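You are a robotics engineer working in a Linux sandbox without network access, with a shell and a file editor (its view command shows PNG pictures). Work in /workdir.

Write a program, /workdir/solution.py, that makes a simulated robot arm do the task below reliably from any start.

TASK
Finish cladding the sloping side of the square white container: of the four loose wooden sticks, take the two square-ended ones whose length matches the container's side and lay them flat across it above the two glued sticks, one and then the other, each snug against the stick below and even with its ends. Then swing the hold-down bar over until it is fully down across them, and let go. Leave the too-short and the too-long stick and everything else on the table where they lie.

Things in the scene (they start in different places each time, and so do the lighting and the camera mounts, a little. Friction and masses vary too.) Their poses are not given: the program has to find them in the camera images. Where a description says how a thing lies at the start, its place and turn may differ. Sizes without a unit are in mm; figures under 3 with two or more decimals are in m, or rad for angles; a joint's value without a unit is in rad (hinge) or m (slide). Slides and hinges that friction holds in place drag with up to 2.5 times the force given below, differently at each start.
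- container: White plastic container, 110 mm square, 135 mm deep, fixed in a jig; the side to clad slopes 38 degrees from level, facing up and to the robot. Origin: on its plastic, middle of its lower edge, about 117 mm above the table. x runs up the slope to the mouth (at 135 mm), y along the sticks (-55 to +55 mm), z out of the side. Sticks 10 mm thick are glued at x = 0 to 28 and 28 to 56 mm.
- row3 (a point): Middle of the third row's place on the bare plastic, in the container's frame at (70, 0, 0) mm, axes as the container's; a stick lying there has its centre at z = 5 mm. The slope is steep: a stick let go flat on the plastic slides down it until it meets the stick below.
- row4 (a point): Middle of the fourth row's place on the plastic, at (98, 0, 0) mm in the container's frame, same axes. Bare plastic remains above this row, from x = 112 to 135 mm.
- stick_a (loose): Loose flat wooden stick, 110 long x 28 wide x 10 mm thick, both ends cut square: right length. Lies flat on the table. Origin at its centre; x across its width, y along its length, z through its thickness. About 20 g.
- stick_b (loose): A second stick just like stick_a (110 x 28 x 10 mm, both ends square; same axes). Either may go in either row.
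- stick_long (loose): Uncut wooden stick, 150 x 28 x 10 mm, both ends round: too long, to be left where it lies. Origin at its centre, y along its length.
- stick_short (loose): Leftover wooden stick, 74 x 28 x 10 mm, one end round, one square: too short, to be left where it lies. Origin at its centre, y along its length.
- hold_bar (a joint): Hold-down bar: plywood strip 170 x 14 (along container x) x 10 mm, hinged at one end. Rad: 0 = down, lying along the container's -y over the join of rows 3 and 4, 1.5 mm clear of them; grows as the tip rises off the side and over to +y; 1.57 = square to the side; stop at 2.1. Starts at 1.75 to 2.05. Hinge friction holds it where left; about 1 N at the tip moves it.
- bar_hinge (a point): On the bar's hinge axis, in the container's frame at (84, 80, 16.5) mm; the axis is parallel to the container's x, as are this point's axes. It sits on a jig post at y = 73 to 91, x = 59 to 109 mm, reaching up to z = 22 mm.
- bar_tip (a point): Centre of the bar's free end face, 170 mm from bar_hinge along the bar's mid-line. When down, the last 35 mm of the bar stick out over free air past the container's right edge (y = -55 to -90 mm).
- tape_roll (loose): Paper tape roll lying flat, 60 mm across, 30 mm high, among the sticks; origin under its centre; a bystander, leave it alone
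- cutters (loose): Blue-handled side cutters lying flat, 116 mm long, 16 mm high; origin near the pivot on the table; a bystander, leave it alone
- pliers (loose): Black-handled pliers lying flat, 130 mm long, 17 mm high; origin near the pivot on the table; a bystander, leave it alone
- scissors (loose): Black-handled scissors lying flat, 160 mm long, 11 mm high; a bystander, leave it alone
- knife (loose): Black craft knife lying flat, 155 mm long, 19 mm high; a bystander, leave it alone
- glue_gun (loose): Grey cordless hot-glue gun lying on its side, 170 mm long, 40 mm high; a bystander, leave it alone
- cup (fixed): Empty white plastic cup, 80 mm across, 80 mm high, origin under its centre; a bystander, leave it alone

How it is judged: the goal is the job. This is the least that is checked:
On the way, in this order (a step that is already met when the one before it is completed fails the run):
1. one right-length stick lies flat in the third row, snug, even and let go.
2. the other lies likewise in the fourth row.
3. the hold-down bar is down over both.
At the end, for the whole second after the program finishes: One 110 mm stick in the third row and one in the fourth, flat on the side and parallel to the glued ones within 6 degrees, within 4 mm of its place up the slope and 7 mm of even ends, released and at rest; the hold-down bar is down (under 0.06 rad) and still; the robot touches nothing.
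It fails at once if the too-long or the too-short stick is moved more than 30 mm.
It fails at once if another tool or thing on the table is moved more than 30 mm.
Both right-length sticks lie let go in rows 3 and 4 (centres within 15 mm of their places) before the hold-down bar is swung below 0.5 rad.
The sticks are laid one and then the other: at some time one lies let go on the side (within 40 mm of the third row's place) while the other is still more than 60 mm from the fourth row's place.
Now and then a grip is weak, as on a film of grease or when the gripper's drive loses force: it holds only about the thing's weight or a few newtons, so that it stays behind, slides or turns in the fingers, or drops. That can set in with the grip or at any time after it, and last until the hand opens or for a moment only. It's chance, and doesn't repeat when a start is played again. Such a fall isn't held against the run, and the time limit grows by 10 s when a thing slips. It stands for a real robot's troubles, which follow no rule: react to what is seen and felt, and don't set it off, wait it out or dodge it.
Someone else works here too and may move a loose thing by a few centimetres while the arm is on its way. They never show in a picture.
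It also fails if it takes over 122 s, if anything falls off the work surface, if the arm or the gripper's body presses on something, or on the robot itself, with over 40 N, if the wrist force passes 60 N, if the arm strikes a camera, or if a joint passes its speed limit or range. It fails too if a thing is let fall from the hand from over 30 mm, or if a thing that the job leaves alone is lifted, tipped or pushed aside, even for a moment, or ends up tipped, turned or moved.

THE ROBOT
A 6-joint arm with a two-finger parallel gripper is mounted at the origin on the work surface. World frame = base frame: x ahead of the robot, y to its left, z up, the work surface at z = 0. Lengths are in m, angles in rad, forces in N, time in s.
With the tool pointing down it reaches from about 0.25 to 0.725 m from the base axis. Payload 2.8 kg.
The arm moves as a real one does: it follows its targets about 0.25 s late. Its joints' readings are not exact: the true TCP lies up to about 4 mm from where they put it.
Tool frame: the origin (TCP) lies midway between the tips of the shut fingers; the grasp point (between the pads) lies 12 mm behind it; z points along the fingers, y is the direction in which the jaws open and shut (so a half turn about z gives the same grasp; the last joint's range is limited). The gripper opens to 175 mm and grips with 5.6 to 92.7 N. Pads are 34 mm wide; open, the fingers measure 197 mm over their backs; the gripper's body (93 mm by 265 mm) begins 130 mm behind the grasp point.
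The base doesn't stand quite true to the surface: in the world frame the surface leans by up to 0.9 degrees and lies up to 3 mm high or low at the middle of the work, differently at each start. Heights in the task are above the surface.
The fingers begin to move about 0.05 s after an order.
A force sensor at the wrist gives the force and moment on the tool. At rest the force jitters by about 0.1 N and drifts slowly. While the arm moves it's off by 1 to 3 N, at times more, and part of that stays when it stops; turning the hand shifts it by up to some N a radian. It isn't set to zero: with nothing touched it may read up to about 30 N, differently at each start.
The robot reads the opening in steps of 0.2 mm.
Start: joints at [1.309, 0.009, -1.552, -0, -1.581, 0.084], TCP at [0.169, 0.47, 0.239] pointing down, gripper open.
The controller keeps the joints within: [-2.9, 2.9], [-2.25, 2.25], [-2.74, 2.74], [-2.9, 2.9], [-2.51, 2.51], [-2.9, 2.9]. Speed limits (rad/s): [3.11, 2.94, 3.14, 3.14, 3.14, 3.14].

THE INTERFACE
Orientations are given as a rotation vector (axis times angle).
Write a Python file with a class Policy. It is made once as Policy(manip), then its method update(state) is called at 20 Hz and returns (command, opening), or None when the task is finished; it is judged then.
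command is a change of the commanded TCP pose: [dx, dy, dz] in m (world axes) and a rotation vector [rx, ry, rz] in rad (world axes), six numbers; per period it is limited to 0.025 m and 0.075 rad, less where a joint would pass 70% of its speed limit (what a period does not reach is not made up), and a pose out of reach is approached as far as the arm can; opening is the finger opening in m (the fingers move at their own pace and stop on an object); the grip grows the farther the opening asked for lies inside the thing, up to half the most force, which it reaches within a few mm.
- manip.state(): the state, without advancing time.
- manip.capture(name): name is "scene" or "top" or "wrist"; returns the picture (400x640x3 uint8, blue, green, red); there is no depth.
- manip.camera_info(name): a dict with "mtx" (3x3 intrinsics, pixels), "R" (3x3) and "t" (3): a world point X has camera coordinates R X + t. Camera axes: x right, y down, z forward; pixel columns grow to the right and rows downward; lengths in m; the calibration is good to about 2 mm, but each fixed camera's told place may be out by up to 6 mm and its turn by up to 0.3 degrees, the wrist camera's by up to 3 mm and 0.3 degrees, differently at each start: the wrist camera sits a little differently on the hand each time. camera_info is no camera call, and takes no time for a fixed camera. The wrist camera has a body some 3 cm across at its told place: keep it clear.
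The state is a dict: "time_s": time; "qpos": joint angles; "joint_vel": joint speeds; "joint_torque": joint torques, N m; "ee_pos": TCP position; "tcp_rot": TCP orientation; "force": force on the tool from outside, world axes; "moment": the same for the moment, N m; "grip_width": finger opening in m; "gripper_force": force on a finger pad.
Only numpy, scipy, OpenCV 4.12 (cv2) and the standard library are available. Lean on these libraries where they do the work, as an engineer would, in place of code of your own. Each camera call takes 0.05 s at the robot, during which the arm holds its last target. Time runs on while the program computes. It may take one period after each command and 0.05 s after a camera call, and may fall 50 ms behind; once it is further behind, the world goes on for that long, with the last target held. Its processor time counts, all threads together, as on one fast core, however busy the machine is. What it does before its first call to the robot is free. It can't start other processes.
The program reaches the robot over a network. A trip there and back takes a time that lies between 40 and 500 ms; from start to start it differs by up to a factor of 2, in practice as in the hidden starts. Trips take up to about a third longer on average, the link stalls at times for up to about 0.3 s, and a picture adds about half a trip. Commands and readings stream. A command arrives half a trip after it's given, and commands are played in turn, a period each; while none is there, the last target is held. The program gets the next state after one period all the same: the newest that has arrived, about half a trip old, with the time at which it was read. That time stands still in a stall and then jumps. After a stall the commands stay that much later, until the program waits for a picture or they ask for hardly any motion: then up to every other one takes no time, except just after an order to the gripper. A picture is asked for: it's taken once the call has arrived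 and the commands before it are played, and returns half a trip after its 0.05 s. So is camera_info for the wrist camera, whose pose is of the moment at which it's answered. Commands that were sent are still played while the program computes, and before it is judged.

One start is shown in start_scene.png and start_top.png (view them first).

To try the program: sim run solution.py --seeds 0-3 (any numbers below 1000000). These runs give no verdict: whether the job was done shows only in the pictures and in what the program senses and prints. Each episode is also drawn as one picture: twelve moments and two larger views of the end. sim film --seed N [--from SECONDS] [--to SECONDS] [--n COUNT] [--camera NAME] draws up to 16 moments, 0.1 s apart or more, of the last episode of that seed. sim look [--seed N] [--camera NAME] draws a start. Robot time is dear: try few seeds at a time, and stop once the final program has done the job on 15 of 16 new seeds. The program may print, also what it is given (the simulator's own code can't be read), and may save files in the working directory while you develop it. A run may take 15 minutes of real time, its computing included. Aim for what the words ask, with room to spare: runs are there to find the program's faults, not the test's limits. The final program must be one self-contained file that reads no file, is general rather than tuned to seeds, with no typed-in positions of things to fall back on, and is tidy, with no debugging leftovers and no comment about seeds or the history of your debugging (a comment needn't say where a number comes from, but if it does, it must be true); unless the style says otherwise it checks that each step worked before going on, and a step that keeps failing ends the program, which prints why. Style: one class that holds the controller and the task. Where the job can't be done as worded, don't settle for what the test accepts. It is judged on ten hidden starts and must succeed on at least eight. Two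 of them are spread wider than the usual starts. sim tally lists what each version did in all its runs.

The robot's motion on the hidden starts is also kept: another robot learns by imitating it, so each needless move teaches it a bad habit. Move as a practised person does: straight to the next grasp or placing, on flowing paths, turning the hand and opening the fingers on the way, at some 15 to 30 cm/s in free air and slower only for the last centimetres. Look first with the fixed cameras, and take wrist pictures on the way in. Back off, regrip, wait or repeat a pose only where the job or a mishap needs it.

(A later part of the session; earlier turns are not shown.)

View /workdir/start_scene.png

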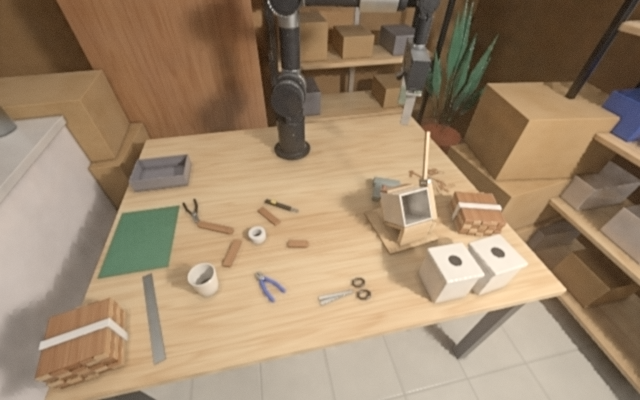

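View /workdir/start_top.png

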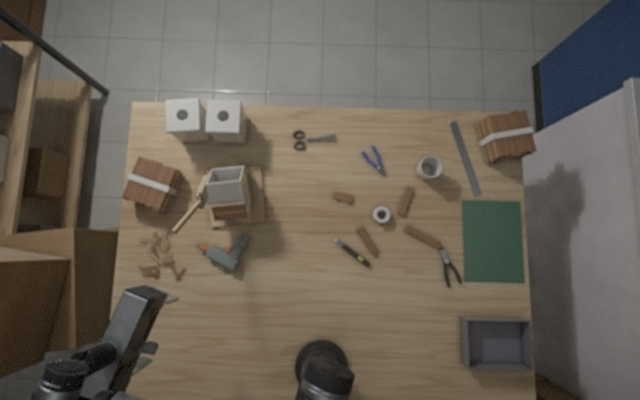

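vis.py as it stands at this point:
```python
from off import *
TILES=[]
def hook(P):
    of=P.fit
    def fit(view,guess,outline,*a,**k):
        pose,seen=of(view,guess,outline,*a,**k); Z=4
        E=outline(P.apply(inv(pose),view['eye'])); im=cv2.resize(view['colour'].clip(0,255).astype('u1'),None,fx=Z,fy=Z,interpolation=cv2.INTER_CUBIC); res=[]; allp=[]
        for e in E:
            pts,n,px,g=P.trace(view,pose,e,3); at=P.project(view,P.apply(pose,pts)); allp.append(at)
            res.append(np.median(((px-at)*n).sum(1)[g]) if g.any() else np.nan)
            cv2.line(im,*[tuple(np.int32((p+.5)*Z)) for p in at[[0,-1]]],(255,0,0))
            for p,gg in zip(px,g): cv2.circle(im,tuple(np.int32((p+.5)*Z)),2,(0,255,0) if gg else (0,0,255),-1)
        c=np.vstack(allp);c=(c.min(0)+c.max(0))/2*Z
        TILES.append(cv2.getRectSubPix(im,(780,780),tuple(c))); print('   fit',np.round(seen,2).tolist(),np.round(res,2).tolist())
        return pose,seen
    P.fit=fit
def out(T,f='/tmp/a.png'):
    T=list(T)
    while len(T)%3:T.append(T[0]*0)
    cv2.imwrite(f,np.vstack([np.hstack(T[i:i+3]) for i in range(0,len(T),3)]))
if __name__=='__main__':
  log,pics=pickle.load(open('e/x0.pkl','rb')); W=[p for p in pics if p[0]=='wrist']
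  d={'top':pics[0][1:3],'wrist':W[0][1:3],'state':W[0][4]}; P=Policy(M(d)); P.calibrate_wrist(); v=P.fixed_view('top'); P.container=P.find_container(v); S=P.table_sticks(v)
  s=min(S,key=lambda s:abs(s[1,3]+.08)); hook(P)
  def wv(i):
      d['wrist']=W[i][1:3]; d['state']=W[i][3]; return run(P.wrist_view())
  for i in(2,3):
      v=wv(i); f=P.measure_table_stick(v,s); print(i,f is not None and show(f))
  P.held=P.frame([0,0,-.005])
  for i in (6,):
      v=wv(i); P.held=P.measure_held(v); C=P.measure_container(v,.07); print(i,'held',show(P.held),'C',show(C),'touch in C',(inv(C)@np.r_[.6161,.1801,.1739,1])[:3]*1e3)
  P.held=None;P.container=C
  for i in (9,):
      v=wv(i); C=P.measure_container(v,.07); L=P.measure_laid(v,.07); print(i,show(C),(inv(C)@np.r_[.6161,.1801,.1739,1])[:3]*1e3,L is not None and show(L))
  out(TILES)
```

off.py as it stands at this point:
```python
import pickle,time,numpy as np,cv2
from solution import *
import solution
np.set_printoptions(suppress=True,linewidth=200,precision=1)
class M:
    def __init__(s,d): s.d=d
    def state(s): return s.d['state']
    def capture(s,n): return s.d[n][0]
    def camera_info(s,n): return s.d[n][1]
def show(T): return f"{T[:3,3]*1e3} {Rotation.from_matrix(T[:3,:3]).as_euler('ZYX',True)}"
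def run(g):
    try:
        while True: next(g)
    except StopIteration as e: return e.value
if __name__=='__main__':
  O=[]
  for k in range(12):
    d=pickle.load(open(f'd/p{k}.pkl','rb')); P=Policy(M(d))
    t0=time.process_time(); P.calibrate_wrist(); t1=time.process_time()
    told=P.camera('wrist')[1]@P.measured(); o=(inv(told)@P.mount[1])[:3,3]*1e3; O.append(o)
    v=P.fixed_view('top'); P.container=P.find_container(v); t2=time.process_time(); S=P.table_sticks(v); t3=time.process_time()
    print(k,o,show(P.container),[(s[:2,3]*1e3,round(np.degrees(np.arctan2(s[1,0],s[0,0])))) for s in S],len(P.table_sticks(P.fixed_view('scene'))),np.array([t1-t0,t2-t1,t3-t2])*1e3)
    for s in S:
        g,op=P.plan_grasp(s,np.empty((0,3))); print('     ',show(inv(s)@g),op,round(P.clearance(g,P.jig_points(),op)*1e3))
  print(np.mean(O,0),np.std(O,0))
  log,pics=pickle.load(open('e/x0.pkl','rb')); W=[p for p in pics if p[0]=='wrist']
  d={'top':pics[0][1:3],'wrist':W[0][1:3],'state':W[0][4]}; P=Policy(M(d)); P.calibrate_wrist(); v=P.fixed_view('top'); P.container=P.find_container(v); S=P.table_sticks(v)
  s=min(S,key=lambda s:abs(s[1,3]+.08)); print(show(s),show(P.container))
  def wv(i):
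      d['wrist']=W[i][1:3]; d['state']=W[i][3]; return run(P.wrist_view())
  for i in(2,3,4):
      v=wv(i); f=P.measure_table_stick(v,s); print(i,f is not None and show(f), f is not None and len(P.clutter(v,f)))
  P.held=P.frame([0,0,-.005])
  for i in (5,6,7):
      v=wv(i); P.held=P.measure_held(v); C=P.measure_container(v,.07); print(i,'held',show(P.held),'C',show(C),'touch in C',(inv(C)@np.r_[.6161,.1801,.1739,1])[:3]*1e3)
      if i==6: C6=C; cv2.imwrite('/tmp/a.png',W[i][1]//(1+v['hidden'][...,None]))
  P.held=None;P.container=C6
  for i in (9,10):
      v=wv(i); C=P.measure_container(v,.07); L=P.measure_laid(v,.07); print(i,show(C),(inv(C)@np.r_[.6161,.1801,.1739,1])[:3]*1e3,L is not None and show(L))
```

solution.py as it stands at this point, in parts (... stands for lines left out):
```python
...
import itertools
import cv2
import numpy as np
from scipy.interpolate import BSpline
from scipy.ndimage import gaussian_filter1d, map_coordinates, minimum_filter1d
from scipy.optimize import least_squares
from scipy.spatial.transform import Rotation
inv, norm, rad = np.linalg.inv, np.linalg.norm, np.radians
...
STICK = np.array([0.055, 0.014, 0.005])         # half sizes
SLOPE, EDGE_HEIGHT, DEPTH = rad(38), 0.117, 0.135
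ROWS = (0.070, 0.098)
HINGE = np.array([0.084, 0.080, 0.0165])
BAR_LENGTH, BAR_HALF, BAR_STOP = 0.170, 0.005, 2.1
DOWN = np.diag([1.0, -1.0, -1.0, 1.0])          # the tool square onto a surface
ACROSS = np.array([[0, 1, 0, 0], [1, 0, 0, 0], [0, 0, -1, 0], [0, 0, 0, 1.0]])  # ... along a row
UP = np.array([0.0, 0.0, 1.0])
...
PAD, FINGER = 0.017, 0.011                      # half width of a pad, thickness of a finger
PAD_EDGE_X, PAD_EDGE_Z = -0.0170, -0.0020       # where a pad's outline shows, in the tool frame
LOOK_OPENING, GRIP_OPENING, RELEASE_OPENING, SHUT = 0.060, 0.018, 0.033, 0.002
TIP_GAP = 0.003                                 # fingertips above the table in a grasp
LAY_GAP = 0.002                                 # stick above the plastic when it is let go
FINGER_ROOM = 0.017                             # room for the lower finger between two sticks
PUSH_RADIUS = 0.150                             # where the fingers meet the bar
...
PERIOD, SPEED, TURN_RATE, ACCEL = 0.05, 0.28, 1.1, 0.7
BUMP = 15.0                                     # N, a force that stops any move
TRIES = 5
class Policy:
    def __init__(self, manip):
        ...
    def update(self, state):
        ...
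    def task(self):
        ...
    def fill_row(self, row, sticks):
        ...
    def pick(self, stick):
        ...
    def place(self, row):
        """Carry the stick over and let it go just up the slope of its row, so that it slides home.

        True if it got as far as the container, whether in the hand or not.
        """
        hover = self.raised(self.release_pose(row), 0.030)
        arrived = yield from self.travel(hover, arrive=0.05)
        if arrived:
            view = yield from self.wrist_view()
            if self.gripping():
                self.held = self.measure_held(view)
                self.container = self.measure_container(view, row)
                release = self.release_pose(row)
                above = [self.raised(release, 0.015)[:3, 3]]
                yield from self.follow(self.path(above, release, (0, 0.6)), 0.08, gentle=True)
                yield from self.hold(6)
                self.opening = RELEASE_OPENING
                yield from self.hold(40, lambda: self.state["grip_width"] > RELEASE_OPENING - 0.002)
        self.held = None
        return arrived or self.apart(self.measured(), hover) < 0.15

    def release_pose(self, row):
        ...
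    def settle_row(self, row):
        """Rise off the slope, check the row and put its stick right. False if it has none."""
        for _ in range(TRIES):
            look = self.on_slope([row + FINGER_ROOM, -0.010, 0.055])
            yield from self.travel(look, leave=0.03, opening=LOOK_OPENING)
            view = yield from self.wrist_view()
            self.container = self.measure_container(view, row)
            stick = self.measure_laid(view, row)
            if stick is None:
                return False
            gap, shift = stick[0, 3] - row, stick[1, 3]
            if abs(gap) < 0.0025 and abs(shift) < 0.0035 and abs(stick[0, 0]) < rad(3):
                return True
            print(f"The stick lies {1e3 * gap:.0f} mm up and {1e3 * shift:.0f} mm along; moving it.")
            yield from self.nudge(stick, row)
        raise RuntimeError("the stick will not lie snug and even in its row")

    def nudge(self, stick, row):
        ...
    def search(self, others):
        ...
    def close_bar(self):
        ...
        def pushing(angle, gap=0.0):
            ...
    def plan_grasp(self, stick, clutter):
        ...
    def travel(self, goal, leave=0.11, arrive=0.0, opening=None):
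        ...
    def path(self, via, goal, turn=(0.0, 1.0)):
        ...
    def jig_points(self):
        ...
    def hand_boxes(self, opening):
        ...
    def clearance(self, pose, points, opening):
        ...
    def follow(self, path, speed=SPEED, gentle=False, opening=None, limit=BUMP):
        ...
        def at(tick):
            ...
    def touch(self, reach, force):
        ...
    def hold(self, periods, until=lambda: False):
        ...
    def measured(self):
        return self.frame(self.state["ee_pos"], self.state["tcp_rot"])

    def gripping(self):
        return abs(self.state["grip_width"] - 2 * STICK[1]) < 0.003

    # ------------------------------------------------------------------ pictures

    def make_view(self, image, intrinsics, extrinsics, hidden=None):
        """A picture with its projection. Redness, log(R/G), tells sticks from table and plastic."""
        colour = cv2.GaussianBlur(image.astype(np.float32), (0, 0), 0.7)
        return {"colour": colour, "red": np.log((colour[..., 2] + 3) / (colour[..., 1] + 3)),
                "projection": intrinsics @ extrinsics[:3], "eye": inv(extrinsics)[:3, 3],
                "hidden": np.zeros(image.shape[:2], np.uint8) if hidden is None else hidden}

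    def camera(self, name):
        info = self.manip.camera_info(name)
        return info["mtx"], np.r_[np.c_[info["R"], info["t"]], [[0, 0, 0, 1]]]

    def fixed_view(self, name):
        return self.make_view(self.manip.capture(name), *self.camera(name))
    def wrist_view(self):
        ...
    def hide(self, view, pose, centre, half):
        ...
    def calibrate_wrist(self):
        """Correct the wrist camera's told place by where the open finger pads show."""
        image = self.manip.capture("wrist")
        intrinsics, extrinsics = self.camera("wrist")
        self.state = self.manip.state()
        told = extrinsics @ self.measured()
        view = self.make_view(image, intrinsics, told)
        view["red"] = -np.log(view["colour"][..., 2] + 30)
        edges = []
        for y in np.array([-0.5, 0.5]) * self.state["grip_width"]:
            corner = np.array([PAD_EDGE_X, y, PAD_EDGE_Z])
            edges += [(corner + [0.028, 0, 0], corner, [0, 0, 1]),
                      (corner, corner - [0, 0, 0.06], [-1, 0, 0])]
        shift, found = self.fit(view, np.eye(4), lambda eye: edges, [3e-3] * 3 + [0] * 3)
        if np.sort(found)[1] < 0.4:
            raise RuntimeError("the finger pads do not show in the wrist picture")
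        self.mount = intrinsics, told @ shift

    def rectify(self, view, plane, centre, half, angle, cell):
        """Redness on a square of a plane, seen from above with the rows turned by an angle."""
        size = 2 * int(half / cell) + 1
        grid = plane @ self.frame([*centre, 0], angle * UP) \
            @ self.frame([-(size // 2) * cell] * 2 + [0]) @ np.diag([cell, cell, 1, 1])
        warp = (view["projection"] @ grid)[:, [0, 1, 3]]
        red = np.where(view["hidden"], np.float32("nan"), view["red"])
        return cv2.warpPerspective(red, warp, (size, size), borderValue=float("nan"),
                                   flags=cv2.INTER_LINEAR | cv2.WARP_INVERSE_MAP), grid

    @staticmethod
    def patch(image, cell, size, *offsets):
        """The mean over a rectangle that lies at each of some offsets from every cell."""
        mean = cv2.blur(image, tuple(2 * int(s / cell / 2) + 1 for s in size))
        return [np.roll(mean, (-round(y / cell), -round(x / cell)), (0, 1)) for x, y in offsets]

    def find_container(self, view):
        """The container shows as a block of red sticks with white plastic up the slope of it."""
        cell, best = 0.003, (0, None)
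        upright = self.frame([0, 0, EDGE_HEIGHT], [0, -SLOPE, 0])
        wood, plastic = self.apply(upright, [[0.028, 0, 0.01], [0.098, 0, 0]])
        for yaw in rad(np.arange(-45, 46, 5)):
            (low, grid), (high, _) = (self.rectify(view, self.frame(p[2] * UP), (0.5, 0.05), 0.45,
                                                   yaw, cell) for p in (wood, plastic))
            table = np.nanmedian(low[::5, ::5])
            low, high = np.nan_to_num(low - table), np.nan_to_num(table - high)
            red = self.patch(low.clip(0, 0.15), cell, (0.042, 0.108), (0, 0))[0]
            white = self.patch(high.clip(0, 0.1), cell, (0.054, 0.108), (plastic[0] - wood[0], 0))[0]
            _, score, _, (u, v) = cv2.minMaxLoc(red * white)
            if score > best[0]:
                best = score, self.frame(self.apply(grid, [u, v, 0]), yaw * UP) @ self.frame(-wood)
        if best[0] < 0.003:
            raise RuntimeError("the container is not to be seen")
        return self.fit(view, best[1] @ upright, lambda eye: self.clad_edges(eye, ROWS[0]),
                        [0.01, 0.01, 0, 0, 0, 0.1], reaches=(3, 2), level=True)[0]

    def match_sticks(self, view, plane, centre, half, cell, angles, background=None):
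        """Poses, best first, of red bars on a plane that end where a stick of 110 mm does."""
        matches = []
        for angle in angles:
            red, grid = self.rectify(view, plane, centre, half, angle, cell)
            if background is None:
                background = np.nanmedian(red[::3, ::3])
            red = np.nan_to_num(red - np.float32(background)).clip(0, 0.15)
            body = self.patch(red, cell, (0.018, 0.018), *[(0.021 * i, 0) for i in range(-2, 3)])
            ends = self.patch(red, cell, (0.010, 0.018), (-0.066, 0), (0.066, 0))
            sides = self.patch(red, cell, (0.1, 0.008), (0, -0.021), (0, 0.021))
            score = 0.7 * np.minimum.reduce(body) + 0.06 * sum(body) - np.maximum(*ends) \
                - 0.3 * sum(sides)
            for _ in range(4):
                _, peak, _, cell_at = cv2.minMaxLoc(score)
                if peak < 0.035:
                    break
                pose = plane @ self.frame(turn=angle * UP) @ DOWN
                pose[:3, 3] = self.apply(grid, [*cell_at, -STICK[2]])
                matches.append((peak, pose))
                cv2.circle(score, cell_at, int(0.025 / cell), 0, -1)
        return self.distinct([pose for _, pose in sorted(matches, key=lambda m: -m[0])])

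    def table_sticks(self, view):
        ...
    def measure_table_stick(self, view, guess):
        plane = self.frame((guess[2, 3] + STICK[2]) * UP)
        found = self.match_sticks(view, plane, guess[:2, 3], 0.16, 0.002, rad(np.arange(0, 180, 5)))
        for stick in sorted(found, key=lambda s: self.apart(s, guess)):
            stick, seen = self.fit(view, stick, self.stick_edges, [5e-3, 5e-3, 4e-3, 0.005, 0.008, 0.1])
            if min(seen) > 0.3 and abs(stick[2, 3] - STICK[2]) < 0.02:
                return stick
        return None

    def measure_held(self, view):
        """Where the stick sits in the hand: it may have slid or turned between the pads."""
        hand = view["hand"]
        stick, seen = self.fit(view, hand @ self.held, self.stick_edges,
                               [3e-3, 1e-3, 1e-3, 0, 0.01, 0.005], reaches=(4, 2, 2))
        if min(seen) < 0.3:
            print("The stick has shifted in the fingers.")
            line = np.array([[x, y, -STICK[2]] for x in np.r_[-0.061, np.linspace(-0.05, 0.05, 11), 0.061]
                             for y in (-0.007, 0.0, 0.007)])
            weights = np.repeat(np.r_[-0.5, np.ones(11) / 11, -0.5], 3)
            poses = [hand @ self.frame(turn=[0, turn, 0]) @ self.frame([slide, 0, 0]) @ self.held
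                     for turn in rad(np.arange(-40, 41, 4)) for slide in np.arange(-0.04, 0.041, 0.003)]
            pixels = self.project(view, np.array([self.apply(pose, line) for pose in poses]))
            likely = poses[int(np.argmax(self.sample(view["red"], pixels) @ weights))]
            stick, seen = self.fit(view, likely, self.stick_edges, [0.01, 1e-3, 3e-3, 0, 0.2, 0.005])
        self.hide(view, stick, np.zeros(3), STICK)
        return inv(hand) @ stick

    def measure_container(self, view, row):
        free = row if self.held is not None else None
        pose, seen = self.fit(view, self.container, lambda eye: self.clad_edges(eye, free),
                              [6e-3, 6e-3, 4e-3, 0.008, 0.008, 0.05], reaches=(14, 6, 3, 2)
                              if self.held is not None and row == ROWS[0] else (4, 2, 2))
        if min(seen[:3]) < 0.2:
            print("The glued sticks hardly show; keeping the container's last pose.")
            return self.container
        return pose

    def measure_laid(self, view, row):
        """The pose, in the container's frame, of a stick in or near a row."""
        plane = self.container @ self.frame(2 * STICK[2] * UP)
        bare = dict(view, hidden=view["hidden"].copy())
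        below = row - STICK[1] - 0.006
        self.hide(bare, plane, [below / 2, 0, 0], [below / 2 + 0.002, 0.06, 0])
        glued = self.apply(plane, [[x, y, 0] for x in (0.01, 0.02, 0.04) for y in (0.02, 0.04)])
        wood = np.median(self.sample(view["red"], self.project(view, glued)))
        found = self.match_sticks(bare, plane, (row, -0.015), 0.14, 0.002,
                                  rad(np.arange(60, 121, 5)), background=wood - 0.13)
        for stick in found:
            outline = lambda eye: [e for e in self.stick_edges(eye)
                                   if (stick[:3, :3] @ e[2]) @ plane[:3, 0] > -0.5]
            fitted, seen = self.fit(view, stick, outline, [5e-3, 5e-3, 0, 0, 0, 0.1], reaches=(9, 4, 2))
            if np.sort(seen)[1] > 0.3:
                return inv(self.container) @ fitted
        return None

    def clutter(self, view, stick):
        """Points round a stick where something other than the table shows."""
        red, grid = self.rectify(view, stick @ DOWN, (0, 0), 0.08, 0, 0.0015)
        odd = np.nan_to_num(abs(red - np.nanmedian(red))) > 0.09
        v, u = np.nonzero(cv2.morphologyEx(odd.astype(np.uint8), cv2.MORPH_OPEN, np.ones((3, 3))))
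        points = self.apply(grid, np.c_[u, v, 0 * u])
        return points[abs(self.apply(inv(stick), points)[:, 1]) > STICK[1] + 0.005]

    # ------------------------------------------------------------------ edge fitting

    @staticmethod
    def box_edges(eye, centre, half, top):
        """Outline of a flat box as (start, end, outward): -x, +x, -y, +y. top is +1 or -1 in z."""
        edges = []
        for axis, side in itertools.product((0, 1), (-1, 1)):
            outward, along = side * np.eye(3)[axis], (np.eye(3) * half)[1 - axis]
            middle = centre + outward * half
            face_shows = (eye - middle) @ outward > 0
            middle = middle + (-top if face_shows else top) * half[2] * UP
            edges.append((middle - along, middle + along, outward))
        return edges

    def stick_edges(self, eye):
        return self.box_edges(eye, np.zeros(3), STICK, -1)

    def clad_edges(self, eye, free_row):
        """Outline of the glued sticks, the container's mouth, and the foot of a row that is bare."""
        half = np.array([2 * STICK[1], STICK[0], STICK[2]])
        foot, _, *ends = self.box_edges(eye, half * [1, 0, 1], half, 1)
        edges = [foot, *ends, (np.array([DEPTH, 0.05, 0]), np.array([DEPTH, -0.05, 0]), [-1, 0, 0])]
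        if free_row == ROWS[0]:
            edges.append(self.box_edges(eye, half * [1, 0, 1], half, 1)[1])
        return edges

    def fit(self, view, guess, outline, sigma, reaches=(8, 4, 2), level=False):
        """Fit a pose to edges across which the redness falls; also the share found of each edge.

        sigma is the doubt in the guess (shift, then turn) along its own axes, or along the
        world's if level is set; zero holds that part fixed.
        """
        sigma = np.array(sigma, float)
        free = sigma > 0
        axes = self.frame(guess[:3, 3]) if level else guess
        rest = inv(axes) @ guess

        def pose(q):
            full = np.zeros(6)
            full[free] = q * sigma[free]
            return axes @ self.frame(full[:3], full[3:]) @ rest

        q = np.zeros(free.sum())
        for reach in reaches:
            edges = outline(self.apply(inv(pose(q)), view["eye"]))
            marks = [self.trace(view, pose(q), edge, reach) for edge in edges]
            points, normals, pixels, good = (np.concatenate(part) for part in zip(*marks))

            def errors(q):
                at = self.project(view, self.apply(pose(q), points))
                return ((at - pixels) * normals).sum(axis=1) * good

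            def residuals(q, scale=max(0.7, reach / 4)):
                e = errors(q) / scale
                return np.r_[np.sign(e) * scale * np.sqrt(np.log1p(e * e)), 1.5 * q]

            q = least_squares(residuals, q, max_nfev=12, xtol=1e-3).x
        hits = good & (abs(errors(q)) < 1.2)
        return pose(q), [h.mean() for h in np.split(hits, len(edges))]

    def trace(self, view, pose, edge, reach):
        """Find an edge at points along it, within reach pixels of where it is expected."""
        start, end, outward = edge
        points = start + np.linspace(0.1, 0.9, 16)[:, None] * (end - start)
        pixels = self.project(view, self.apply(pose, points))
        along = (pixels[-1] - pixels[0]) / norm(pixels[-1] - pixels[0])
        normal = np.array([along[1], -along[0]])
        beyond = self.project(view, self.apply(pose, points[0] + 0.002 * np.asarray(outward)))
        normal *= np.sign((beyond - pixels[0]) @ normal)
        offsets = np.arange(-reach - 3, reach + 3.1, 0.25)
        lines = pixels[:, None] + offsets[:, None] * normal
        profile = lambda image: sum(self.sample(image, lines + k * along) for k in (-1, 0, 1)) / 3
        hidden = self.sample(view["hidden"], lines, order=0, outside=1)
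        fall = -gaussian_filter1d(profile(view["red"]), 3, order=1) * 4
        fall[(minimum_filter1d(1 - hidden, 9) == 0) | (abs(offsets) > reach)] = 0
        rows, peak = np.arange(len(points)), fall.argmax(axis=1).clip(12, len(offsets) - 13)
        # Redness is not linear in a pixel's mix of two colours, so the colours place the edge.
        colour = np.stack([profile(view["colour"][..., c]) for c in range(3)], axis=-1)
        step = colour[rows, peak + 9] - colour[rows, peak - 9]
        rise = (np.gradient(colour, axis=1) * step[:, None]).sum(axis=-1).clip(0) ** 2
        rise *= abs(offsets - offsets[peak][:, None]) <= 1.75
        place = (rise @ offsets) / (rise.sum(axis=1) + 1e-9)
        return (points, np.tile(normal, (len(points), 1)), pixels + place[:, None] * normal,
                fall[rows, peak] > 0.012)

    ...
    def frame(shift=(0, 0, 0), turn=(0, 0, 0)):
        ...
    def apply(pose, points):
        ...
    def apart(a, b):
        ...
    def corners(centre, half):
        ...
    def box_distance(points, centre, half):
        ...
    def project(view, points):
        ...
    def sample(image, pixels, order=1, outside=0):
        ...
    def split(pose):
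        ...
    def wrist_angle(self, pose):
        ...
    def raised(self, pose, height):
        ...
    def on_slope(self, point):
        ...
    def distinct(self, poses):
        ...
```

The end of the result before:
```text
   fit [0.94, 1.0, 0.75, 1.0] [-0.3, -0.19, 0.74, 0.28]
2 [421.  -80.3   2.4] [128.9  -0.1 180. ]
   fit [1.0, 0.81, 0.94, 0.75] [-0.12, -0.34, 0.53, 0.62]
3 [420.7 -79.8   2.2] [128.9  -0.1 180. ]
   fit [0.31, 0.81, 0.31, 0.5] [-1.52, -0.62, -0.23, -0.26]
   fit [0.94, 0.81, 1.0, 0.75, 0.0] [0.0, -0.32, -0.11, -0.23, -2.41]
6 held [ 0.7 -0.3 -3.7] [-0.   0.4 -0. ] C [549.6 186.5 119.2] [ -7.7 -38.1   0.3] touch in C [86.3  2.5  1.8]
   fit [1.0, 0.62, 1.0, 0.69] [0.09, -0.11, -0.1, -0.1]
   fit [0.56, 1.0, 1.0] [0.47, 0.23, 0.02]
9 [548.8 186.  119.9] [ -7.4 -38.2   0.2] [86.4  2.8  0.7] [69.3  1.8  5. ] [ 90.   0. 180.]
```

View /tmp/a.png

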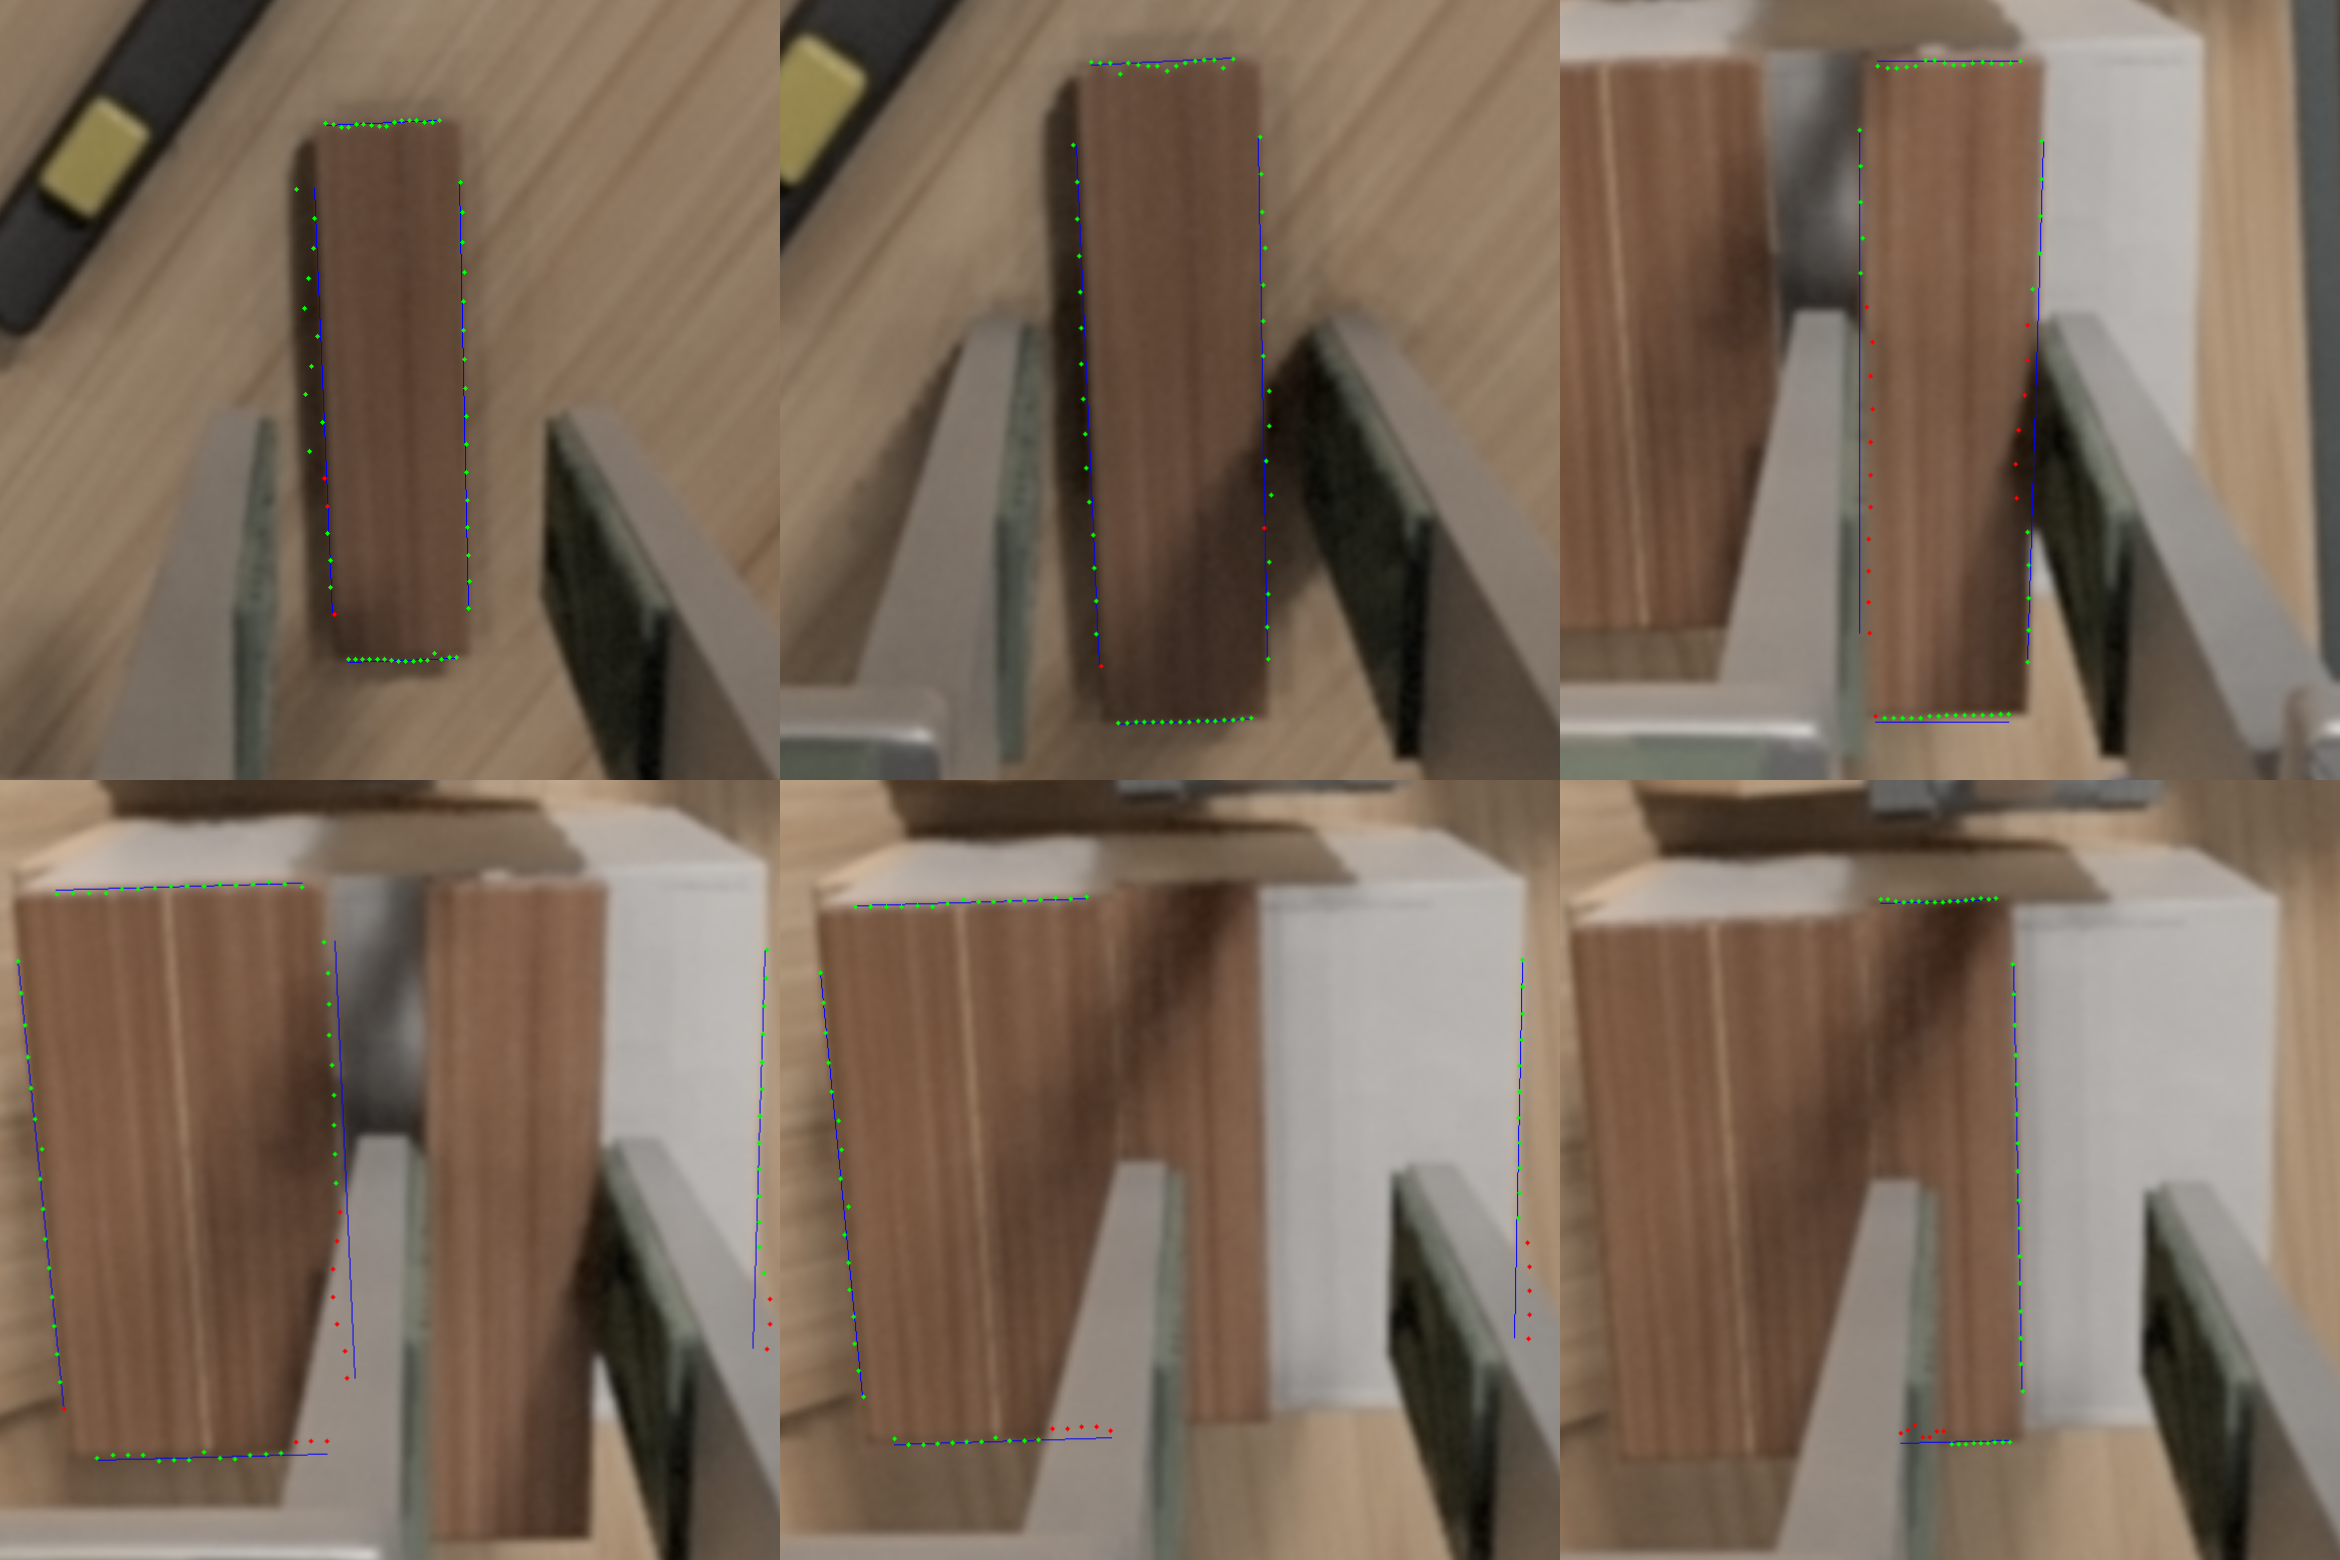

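```bash
cd /workdir; cat > t3.py <<'E'
import pickle,cv2,numpy as np
log,pics=pickle.load(open('e/x0.pkl','rb')); W=[p[1] for p in pics if p[0]=='wrist']
D=[pickle.load(open(f'd/p{k}.pkl','rb')) for k in range(12)]
I=[W[2][100:330,220:450],W[6][100:330,200:430]]+[D[k]['top'][0][110:340,220:450] for k in(0,4,6,8)]
rows=[]
for a in(0,.3,.6):
    r=[]
    for im in I:
        L=np.log(cv2.GaussianBlur(im.astype('f4'),(0,0),.7)+3); f=L[...,2]-L[...,1]-a*(L[...,1]-L[...,0]); f-=np.median(f)
        r.append(cv2.resize(np.clip(90+f*600,0,255).astype('u1'),None,fx=1.45,fy=1.45))
    rows.append(np.hstack(r))
cv2.imwrite('/tmp/a.png',np.vstack(rows))
E
python3 t3.py
```

View /tmp/a.png

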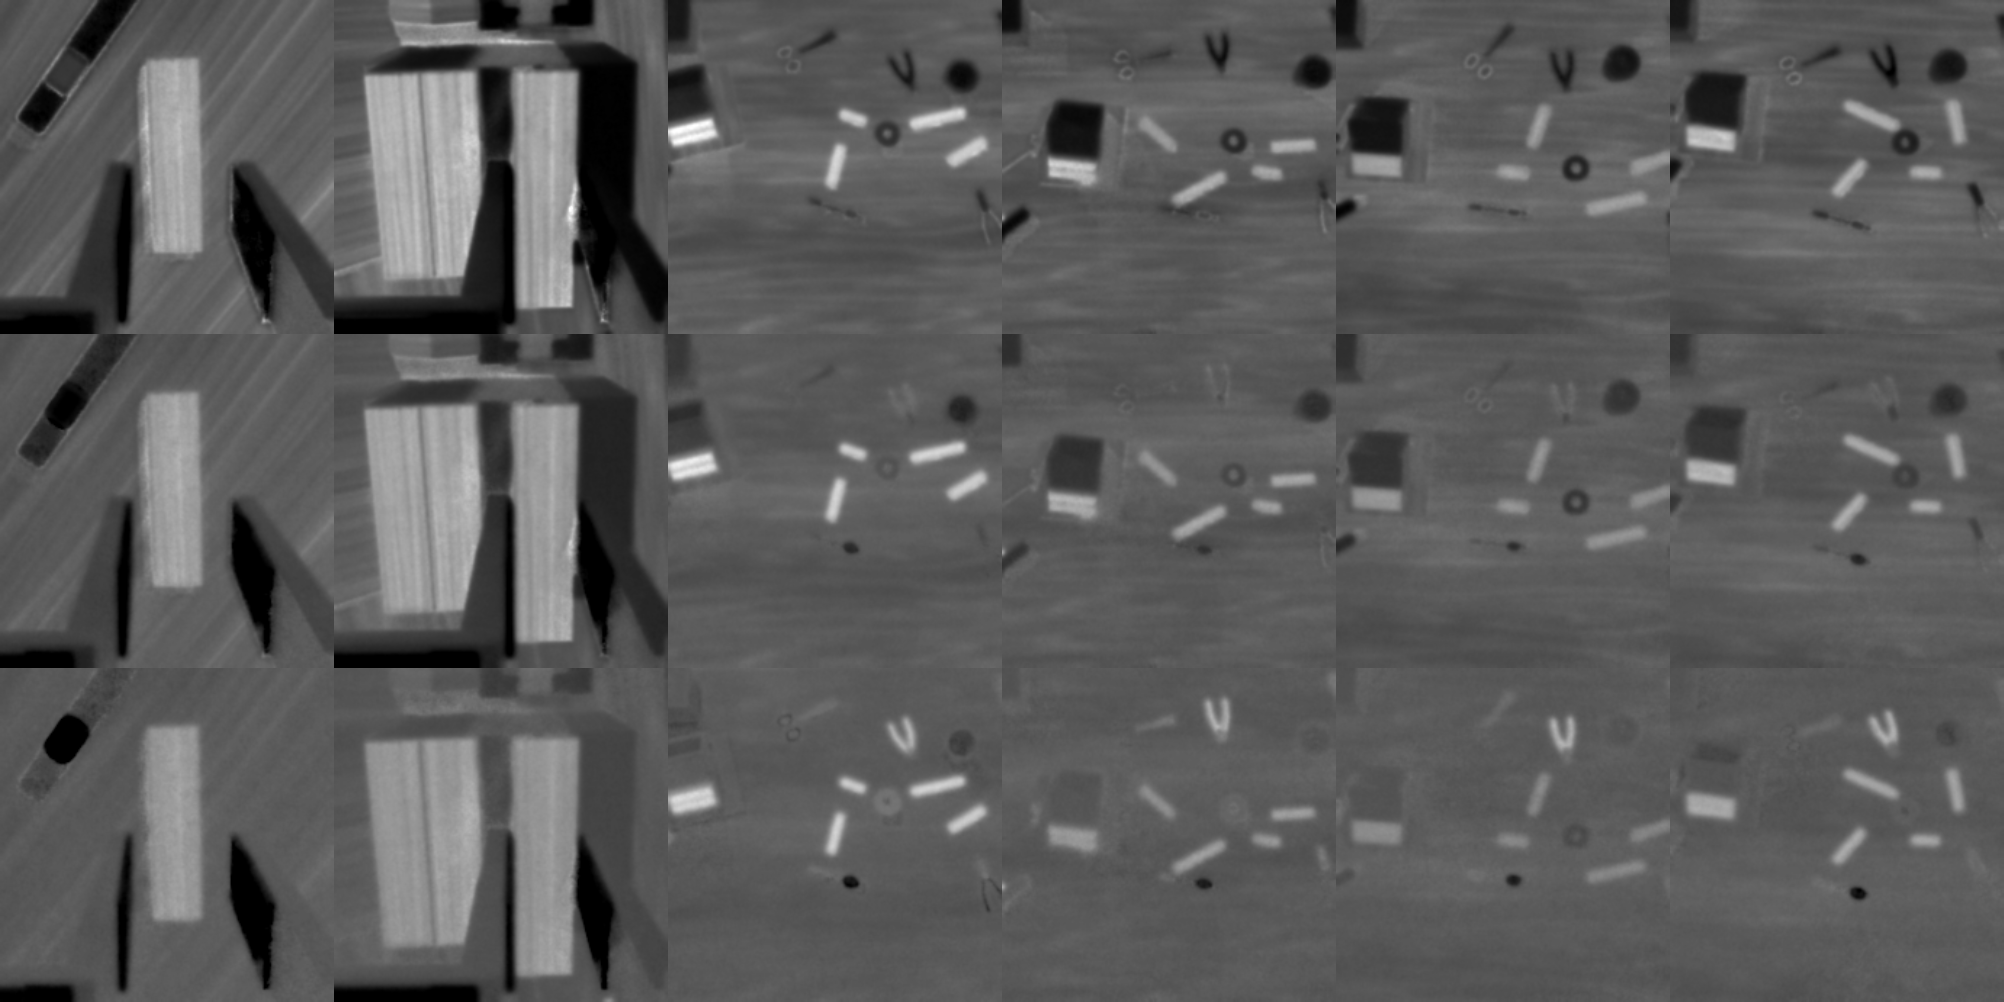

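```bash
cd /workdir; python3 - <<'E'
import re
s=open('solution.py').read()
def rep(a,b):
    global s
    assert s.count(a)==1,a
    s=s.replace(a,b)
def between(a,b,new):
    global s
    i=s.index(a); j=s.index(b,i); s=s[:i]+new+s[j:]
between('''    def make_view(''','''    def camera(''','''    def make_view(self, image, intrinsics, extrinsics):
        """A picture with its projection and the maps that tell things apart.

        "red" is high on the sticks alone, whatever the shade; "warm" is high on all wood and low
        on plastic and steel; "dark" is high on the finger pads.
        """
        colour = cv2.GaussianBlur(image.astype(np.float32), (0, 0), 0.7)
        blue, green, red = cv2.split(np.log(colour + 3))
        return {"colour": colour, "red": red - 1.45 * green + 0.45 * blue, "warm": red - blue,
                "dark": -np.log(colour[..., 2] + 30), "hidden": np.zeros(red.shape, np.uint8),
                "projection": intrinsics @ extrinsics[:3], "eye": inv(extrinsics)[:3, 3]}

''')
rep('''        view["red"] = -np.log(view["colour"][..., 2] + 30)\n''','')
rep('''[0, 0, 1]),
                      (corner, corner - [0, 0, 0.06], [-1, 0, 0])]''','''[0, 0, 1], "dark"),
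                      (corner, corner - [0, 0, 0.06], [-1, 0, 0], "dark")]''')
rep("lambda eye: edges,","edges,")
rep('''angle, cell):
        """Redness on a square''','''angle, cell, shade="red"):
        """One of a view's maps on a square''')
rep('''red = np.where(view["hidden"], np.float32("nan"), view["red"])
        return cv2.warpPerspective(red,''','''shown = np.where(view["hidden"], np.float32("nan"), view[shade])
        return cv2.warpPerspective(shown,''')
rep('''        return [np.roll(mean, (-round(y / cell), -round(x / cell)), (0, 1)) for x, y in offsets]
''','''        margin, size = int(0.07 / cell) + 1, len(image)
        mean = np.pad(mean, margin)
        starts = margin + np.round(np.array(offsets) / cell).astype(int)
        return [mean[v:v + size, u:u + size] for u, v in starts]
''')
between('''            (low, grid), (high, _)''','''            _, score, _, (u, v)''','''            area = (0.5, 0.05), 0.45, yaw, cell
            red, grid = self.rectify(view, self.frame(wood[2] * UP), *area)
            warm, _ = self.rectify(view, self.frame(plastic[2] * UP), *area, "warm")
            red = np.nan_to_num(red - np.nanmedian(red[::5, ::5])).clip(0, 0.15)
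            white = np.nan_to_num(np.nanmedian(warm[::5, ::5]) - warm).clip(0, 0.3)
            red = self.patch(red, cell, (0.042, 0.108), (0, 0))[0]
            white = self.patch(white, cell, (0.054, 0.108), (plastic[0] - wood[0], 0))[0]
''')
rep("if best[0] < 0.003:","if best[0] < 0.006:")
rep('''lambda eye: self.clad_edges(eye, ROWS[0]),
                        [0.01, 0.01, 0, 0, 0, 0.1], reaches=(3, 2), level=True)[0]''','''self.clad_edges(), [0.01, 0.01, 0, 0, 0, 0.1],
                        reaches=(3, 2), level=True)[0]''')
between('''            body = self.patch(red''','''                pose = plane @ self.frame(turn''','''            body = self.patch(red, cell, (0.018, 0.018), *[(0.021 * i, 0) for i in range(-2, 3)])
            ends = self.patch(red, cell, (0.010, 0.034), (-0.067, 0), (0.067, 0))
            sides = self.patch(red, cell, (0.1, 0.008), (0, -0.022), (0, 0.022))
            score = (np.minimum.reduce(body) - 1.2 * np.maximum(*ends) - 0.3 * sum(sides)) \\
                / (sum(body) / 5 + 0.02)
            for _ in range(4):
                _, peak, _, cell_at = cv2.minMaxLoc(score)
                if peak < 0.3:
                    break
''')
rep("        return self.distinct([pose for","        self.DBG=[round(m[0],2) for m in sorted(matches, key=lambda m: -m[0]) if any(m[1] is k for k in self.distinct([pose for _, pose in sorted(matches, key=lambda m: -m[0])]))] #DBG\n        return self.distinct([pose for")
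s=s.replace("self.stick_edges,","self.top_edges(np.zeros(3), STICK, -1),")
between('''    def measure_container''','''        if min(seen[:3])''','''    def measure_container(self, view, reaches):
        pose, seen = self.fit(view, self.container, self.clad_edges(),
                              [6e-3, 6e-3, 4e-3, 0.008, 0.008, 0.05], reaches)
''')
rep('''self.container = self.measure_container(view, row)
                release''','''self.container = self.measure_container(view, (14, 6, 3, 2))
                release''')
rep("self.measure_container(view, row)","self.measure_container(view, (5, 3, 2))")
rep('''            outline = lambda eye: [e for e in self.stick_edges(eye)
                                   if (stick[:3, :3] @ e[2]) @ plane[:3, 0] > -0.5]
''','''            outline = [edge for edge in self.top_edges(np.zeros(3), STICK, -1)
                       if (stick[:3, :3] @ edge[2]) @ plane[:3, 0] > -0.5]
''')
rep("background=wood - 0.13","background=wood - 0.10")
rep('''        odd = np.nan_to_num(abs(red - np.nanmedian(red))) > 0.09
''','''        warm, _ = self.rectify(view, stick @ DOWN, (0, 0), 0.08, 0, 0.0015, "warm")
        odd = (abs(red - np.nanmedian(red)) > 0.07) | (warm < np.nanmedian(warm) - 0.2)
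''')
between('''    @staticmethod
    def box_edges''','''    def fit(''','''    @staticmethod
    def top_edges(centre, half, up):
        """Edges of a wooden box's top face as (start, end, outward, map), in the order -x, +x, -y, +y."""
        edges = []
        for axis, side in itertools.product((0, 1), (-1, 1)):
            outward, along = side * np.eye(3)[axis], (np.eye(3) * half)[1 - axis]
            middle = centre + (outward + up * UP) * half
            edges.append((middle - along, middle + along, outward, "red"))
        return edges

    def clad_edges(self):
        """The foot and the ends of the glued sticks, and the rim of the container's mouth."""
        half = np.array([2 * STICK[1], STICK[0], STICK[2]])
        foot, _, *ends = self.top_edges(half * [1, 0, 1], half, 1)
        rim = np.array([DEPTH, 0.05, 0]), np.array([DEPTH, -0.05, 0]), [-1, 0, 0], "warm"
        return [foot, *ends, rim]

''')
rep("guess, outline, sigma","guess, edges, sigma")
rep('''            edges = outline(self.apply(inv(pose(q)), view["eye"]))\n''','')
rep(''', "eye": inv(extrinsics)[:3, 3]}''','}')
rep("across which the redness falls","across which a map falls off")
rep("start, end, outward = edge","start, end, outward, shade = edge")
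rep('profile(view["red"])','profile(view[shade])')
rep("# Redness is not linear","# The maps are not linear")
rep("fall[rows, peak] > 0.012","fall[rows, peak] > 0.010")
open('solution.py','w').write(s)
for f in('off.py','vis.py'):
    s=open(f).read().replace("measure_container(v,.07)","measure_container(v,(14,6,3,2))").replace("outline(P.apply(inv(pose),view['eye']))","outline")
    s=s.replace("len(P.table_sticks(P.fixed_view('scene')))","P.DBG,len(P.table_sticks(P.fixed_view('scene'))),P.DBG").replace("    for s in S:\n","    for s in []:\n")
    open(f,'w').write(s)
E
python3 off.py; python3 vis.py
```

```text
0 [-1.2 -2.5 -0.4] [551.8 293.8 117. ] [ 10.8 -38.    0. ] [(array([495.1, -33.9]), 162), (array([ 521.8, -364.8]), 114), (array([320.9, 553.5]), 66), (array([ 743.4, -221.2]), 174)] [0.52, 0.5, 0.46, 0.43, 0.36, 0.34, 0.32] 4 [0.53, 0.46, 0.46, 0.45, 0.37, 0.34] [19.8 56.1 74.4]
1 [-1.8  0.1 -0.7] [481.3 100.7 117. ] [ -0.1 -38.    0. ] [(array([ 643. , -145.9]), 42), (array([539.6, -83.7]), 174), (array([ 709.4, -168.5]), 36)] [0.64, 0.47, 0.37, 0.35, 0.34, 0.33, 0.32, 0.3] 4 [0.59, 0.46, 0.44, 0.36, 0.36, 0.31] [18.3 59.3 84.2]
2 [-2.3  0.2  0.3] [482.6 243.3 117. ] [-11.1 -38.    0. ] [(array([ 646.3, -313.9]), 36), (array([ 543.8, -331.2]), 66), (array([333.7, 547.8]), 66), (array([ 773.5, -175.2]), 48)] [0.57, 0.54, 0.34, 0.33, 0.31] 3 [0.6, 0.48, 0.43, 0.43, 0.38, 0.34, 0.33] [16.6 54.4 81. ]
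3 [ 0.6 -0.3  2.3] [568.7 117.8 117. ] [-12.7 -38.   -0. ] [(array([ 564.5, -419.2]), 120), (array([ 575.6, -133.5]), 138), (array([226.3, 615.5]), 60), (array([ 712.2, -149.6]), 42), (array([324.4, 544.2]), 66), (array([ 728.5, -172.4]), 6)] [0.49, 0.47, 0.41, 0.4, 0.37, 0.37, 0.37, 0.33, 0.32] 3 [0.48, 0.42, 0.39, 0.36, 0.33, 0.3] [16.3 53.9 82.7]
4 [2.  0.4 1.2] [454.4 179.2 117. ] [ -8.6 -38.    0. ] [(array([ 529.5, -355.2]), 96), (array([319.4, 537.7]), 42), (array([565.1, -17. ]), 54)] [0.62, 0.44, 0.37, 0.33, 0.32] 3 [0.59, 0.36, 0.33, 0.33, 0.33, 0.3, 0.3] [15.8 54.6 70.9]
5 [ 0.  -0.5 -1.2] [530.3  96.4 117. ] [  1.9 -38.    0. ] [(array([425.7, -90.6]), 168), (array([ 374.5, -263.5]), 0), (array([328., 535.]), 66)] [0.42, 0.39, 0.34, 0.33, 0.3] 4 [0.41, 0.37, 0.37, 0.33, 0.32, 0.31, 0.3] [15.5 55.4 78.3]
6 [-0.4  0.3 -2.2] [473.1 237.3 117. ] [ -3.3 -38.    0. ] [(array([ 598. , -140.7]), 156), (array([323., 541.]), 66), (array([ 511.3, -421.5]), 108)] [0.48, 0.39, 0.38, 0.32] 3 [0.41, 0.39, 0.37, 0.33, 0.31, 0.31] [18.3 56.  75.2]
7 [ 0.1  1.  -0.6] [522.7 223.4 117. ] [  5.9 -38.    0. ] [(array([523.1, -39.7]), 174), (array([ 611.5, -277.7]), 12)] [0.49, 0.49, 0.37] 4 [0.47, 0.45, 0.42, 0.41, 0.33] [14.8 55.1 77.9]
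8 [-1.1 -1.4 -0.8] [523.9 232.9 117. ] [ -5.6 -38.    0. ] [(array([461.9, -92.4]), 138), (array([ 611.1, -360. ]), 12)] [0.52, 0.5, 0.34, 0.33] 3 [0.42, 0.4, 0.39, 0.34, 0.31] [15.6 54.2 80.3]
9 [-0.3 -1.  -0.8] [548.5 189.1 117. ] [ -7.3 -38.   -0. ] [(array([ 426.3, -355.2]), 132), (array([420.2, -80.1]), 126)] [0.63, 0.59, 0.35, 0.31] 3 [0.55, 0.54, 0.39, 0.38, 0.38, 0.37] [18.1 60.6 86.5]
10 [-2.4  1.   0.9] [459.8 152.1 117. ] [-14.2 -38.    0. ] [(array([ 579. , -327.7]), 150), (array([ 626.9, -211. ]), 108), (array([318.4, 539.3]), 66)] [0.47, 0.41, 0.35, 0.35, 0.34, 0.33] 4 [0.49, 0.48, 0.46, 0.35, 0.34, 0.33, 0.31, 0.3, 0.3] [16.7 57.  84.1]
11 [-1.7 -2.5  1.4] [404.5 198.3 117. ] [-10. -38.  -0.] [(array([ 401.7, -284.2]), 114), (array([553.4, -71.7]), 12), (array([320.4, 539.6]), 36)] [0.63, 0.43, 0.36, 0.34, 0.34, 0.33, 0.32, 0.31, 0.3] 3 [0.53, 0.44, 0.4, 0.38, 0.34, 0.32, 0.32] [17.7 55.5 91.5]
[-0.7 -0.4 -0.1] [1.2 1.2 1.2]
[420.2 -80.1   5. ] [126.   0. 180.] [548.5 189.1 117. ] [ -7.3 -38.   -0. ]
2 [420.3 -79.5   4.3] [128.9  -0.1 180. ] 506
3 [419.9 -78.7   4.3] [129.   -0.1 180. ] 519
4 [421.  -77.9   4.4] [130.6  -0.  180. ] 510
5 held [ 2.4 -0.4 -4.6] [-0.   0.1 -0. ] C [549.5 188.  120. ] [ -7.5 -37.9  -0. ] touch in C [86.   0.8  1.3]
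6 held [ 2.  -0.5 -4.1] [-0.   0.2 -0. ] C [549.3 187.9 120. ] [ -7.7 -38.    0.1] touch in C [86.2  1.2  1.1]
The stick has shifted in the fingers.
The glued sticks hardly show; keeping the container's last pose.
7 held [ 3.1 -0.4 -4.6] [-0.1 -0.3 -0. ] C [548.5 189.1 117. ] [ -7.3 -38.   -0. ] touch in C [88.8 -0.3  2.9]
9 [548.3 187.3 121. ] [ -7.3 -37.9  -0.3] [86.3  1.5 -0.2] [69.2  1.7  5. ] [  90.    0. -180.]
10 [549.  187.4 120.3] [ -7.4 -37.9  -0.2] [86.2  1.4  0.8] [69.   2.3  5. ] [ 89.5   0.  180. ]
   fit [0.94, 1.0, 1.0, 1.0] [-0.23, -0.07, 0.24, 0.12]
2 [420.3 -79.5   4.3] [128.9  -0.1 180. ]
   fit [1.0, 0.94, 1.0, 0.94] [-0.05, -0.07, 0.19, 0.23]
3 [419.9 -78.7   4.3] [129.   -0.1 180. ]
   fit [0.94, 0.94, 0.31, 0.56] [-0.38, -0.4, -0.02, -0.2]
   fit [0.94, 0.69, 1.0, 0.75] [-0.06, 0.41, 0.24, 0.11]
6 held [ 2.  -0.5 -4.3] [-0.   0.2 -0. ] C [549.3 187.9 120. ] [ -7.7 -38.    0.1] touch in C [86.2  1.2  1.1]
   fit [0.94, 0.69, 1.0, 0.69] [-0.12, 0.5, 0.19, 0.11]
   fit [0.0, 0.94, 1.0] [1.36, 0.23, -0.03]
9 [548.3 187.3 121. ] [ -7.3 -37.9  -0.3] [86.3  1.5 -0.2] [69.2  1.7  5. ] [  90.    0. -180.]
```

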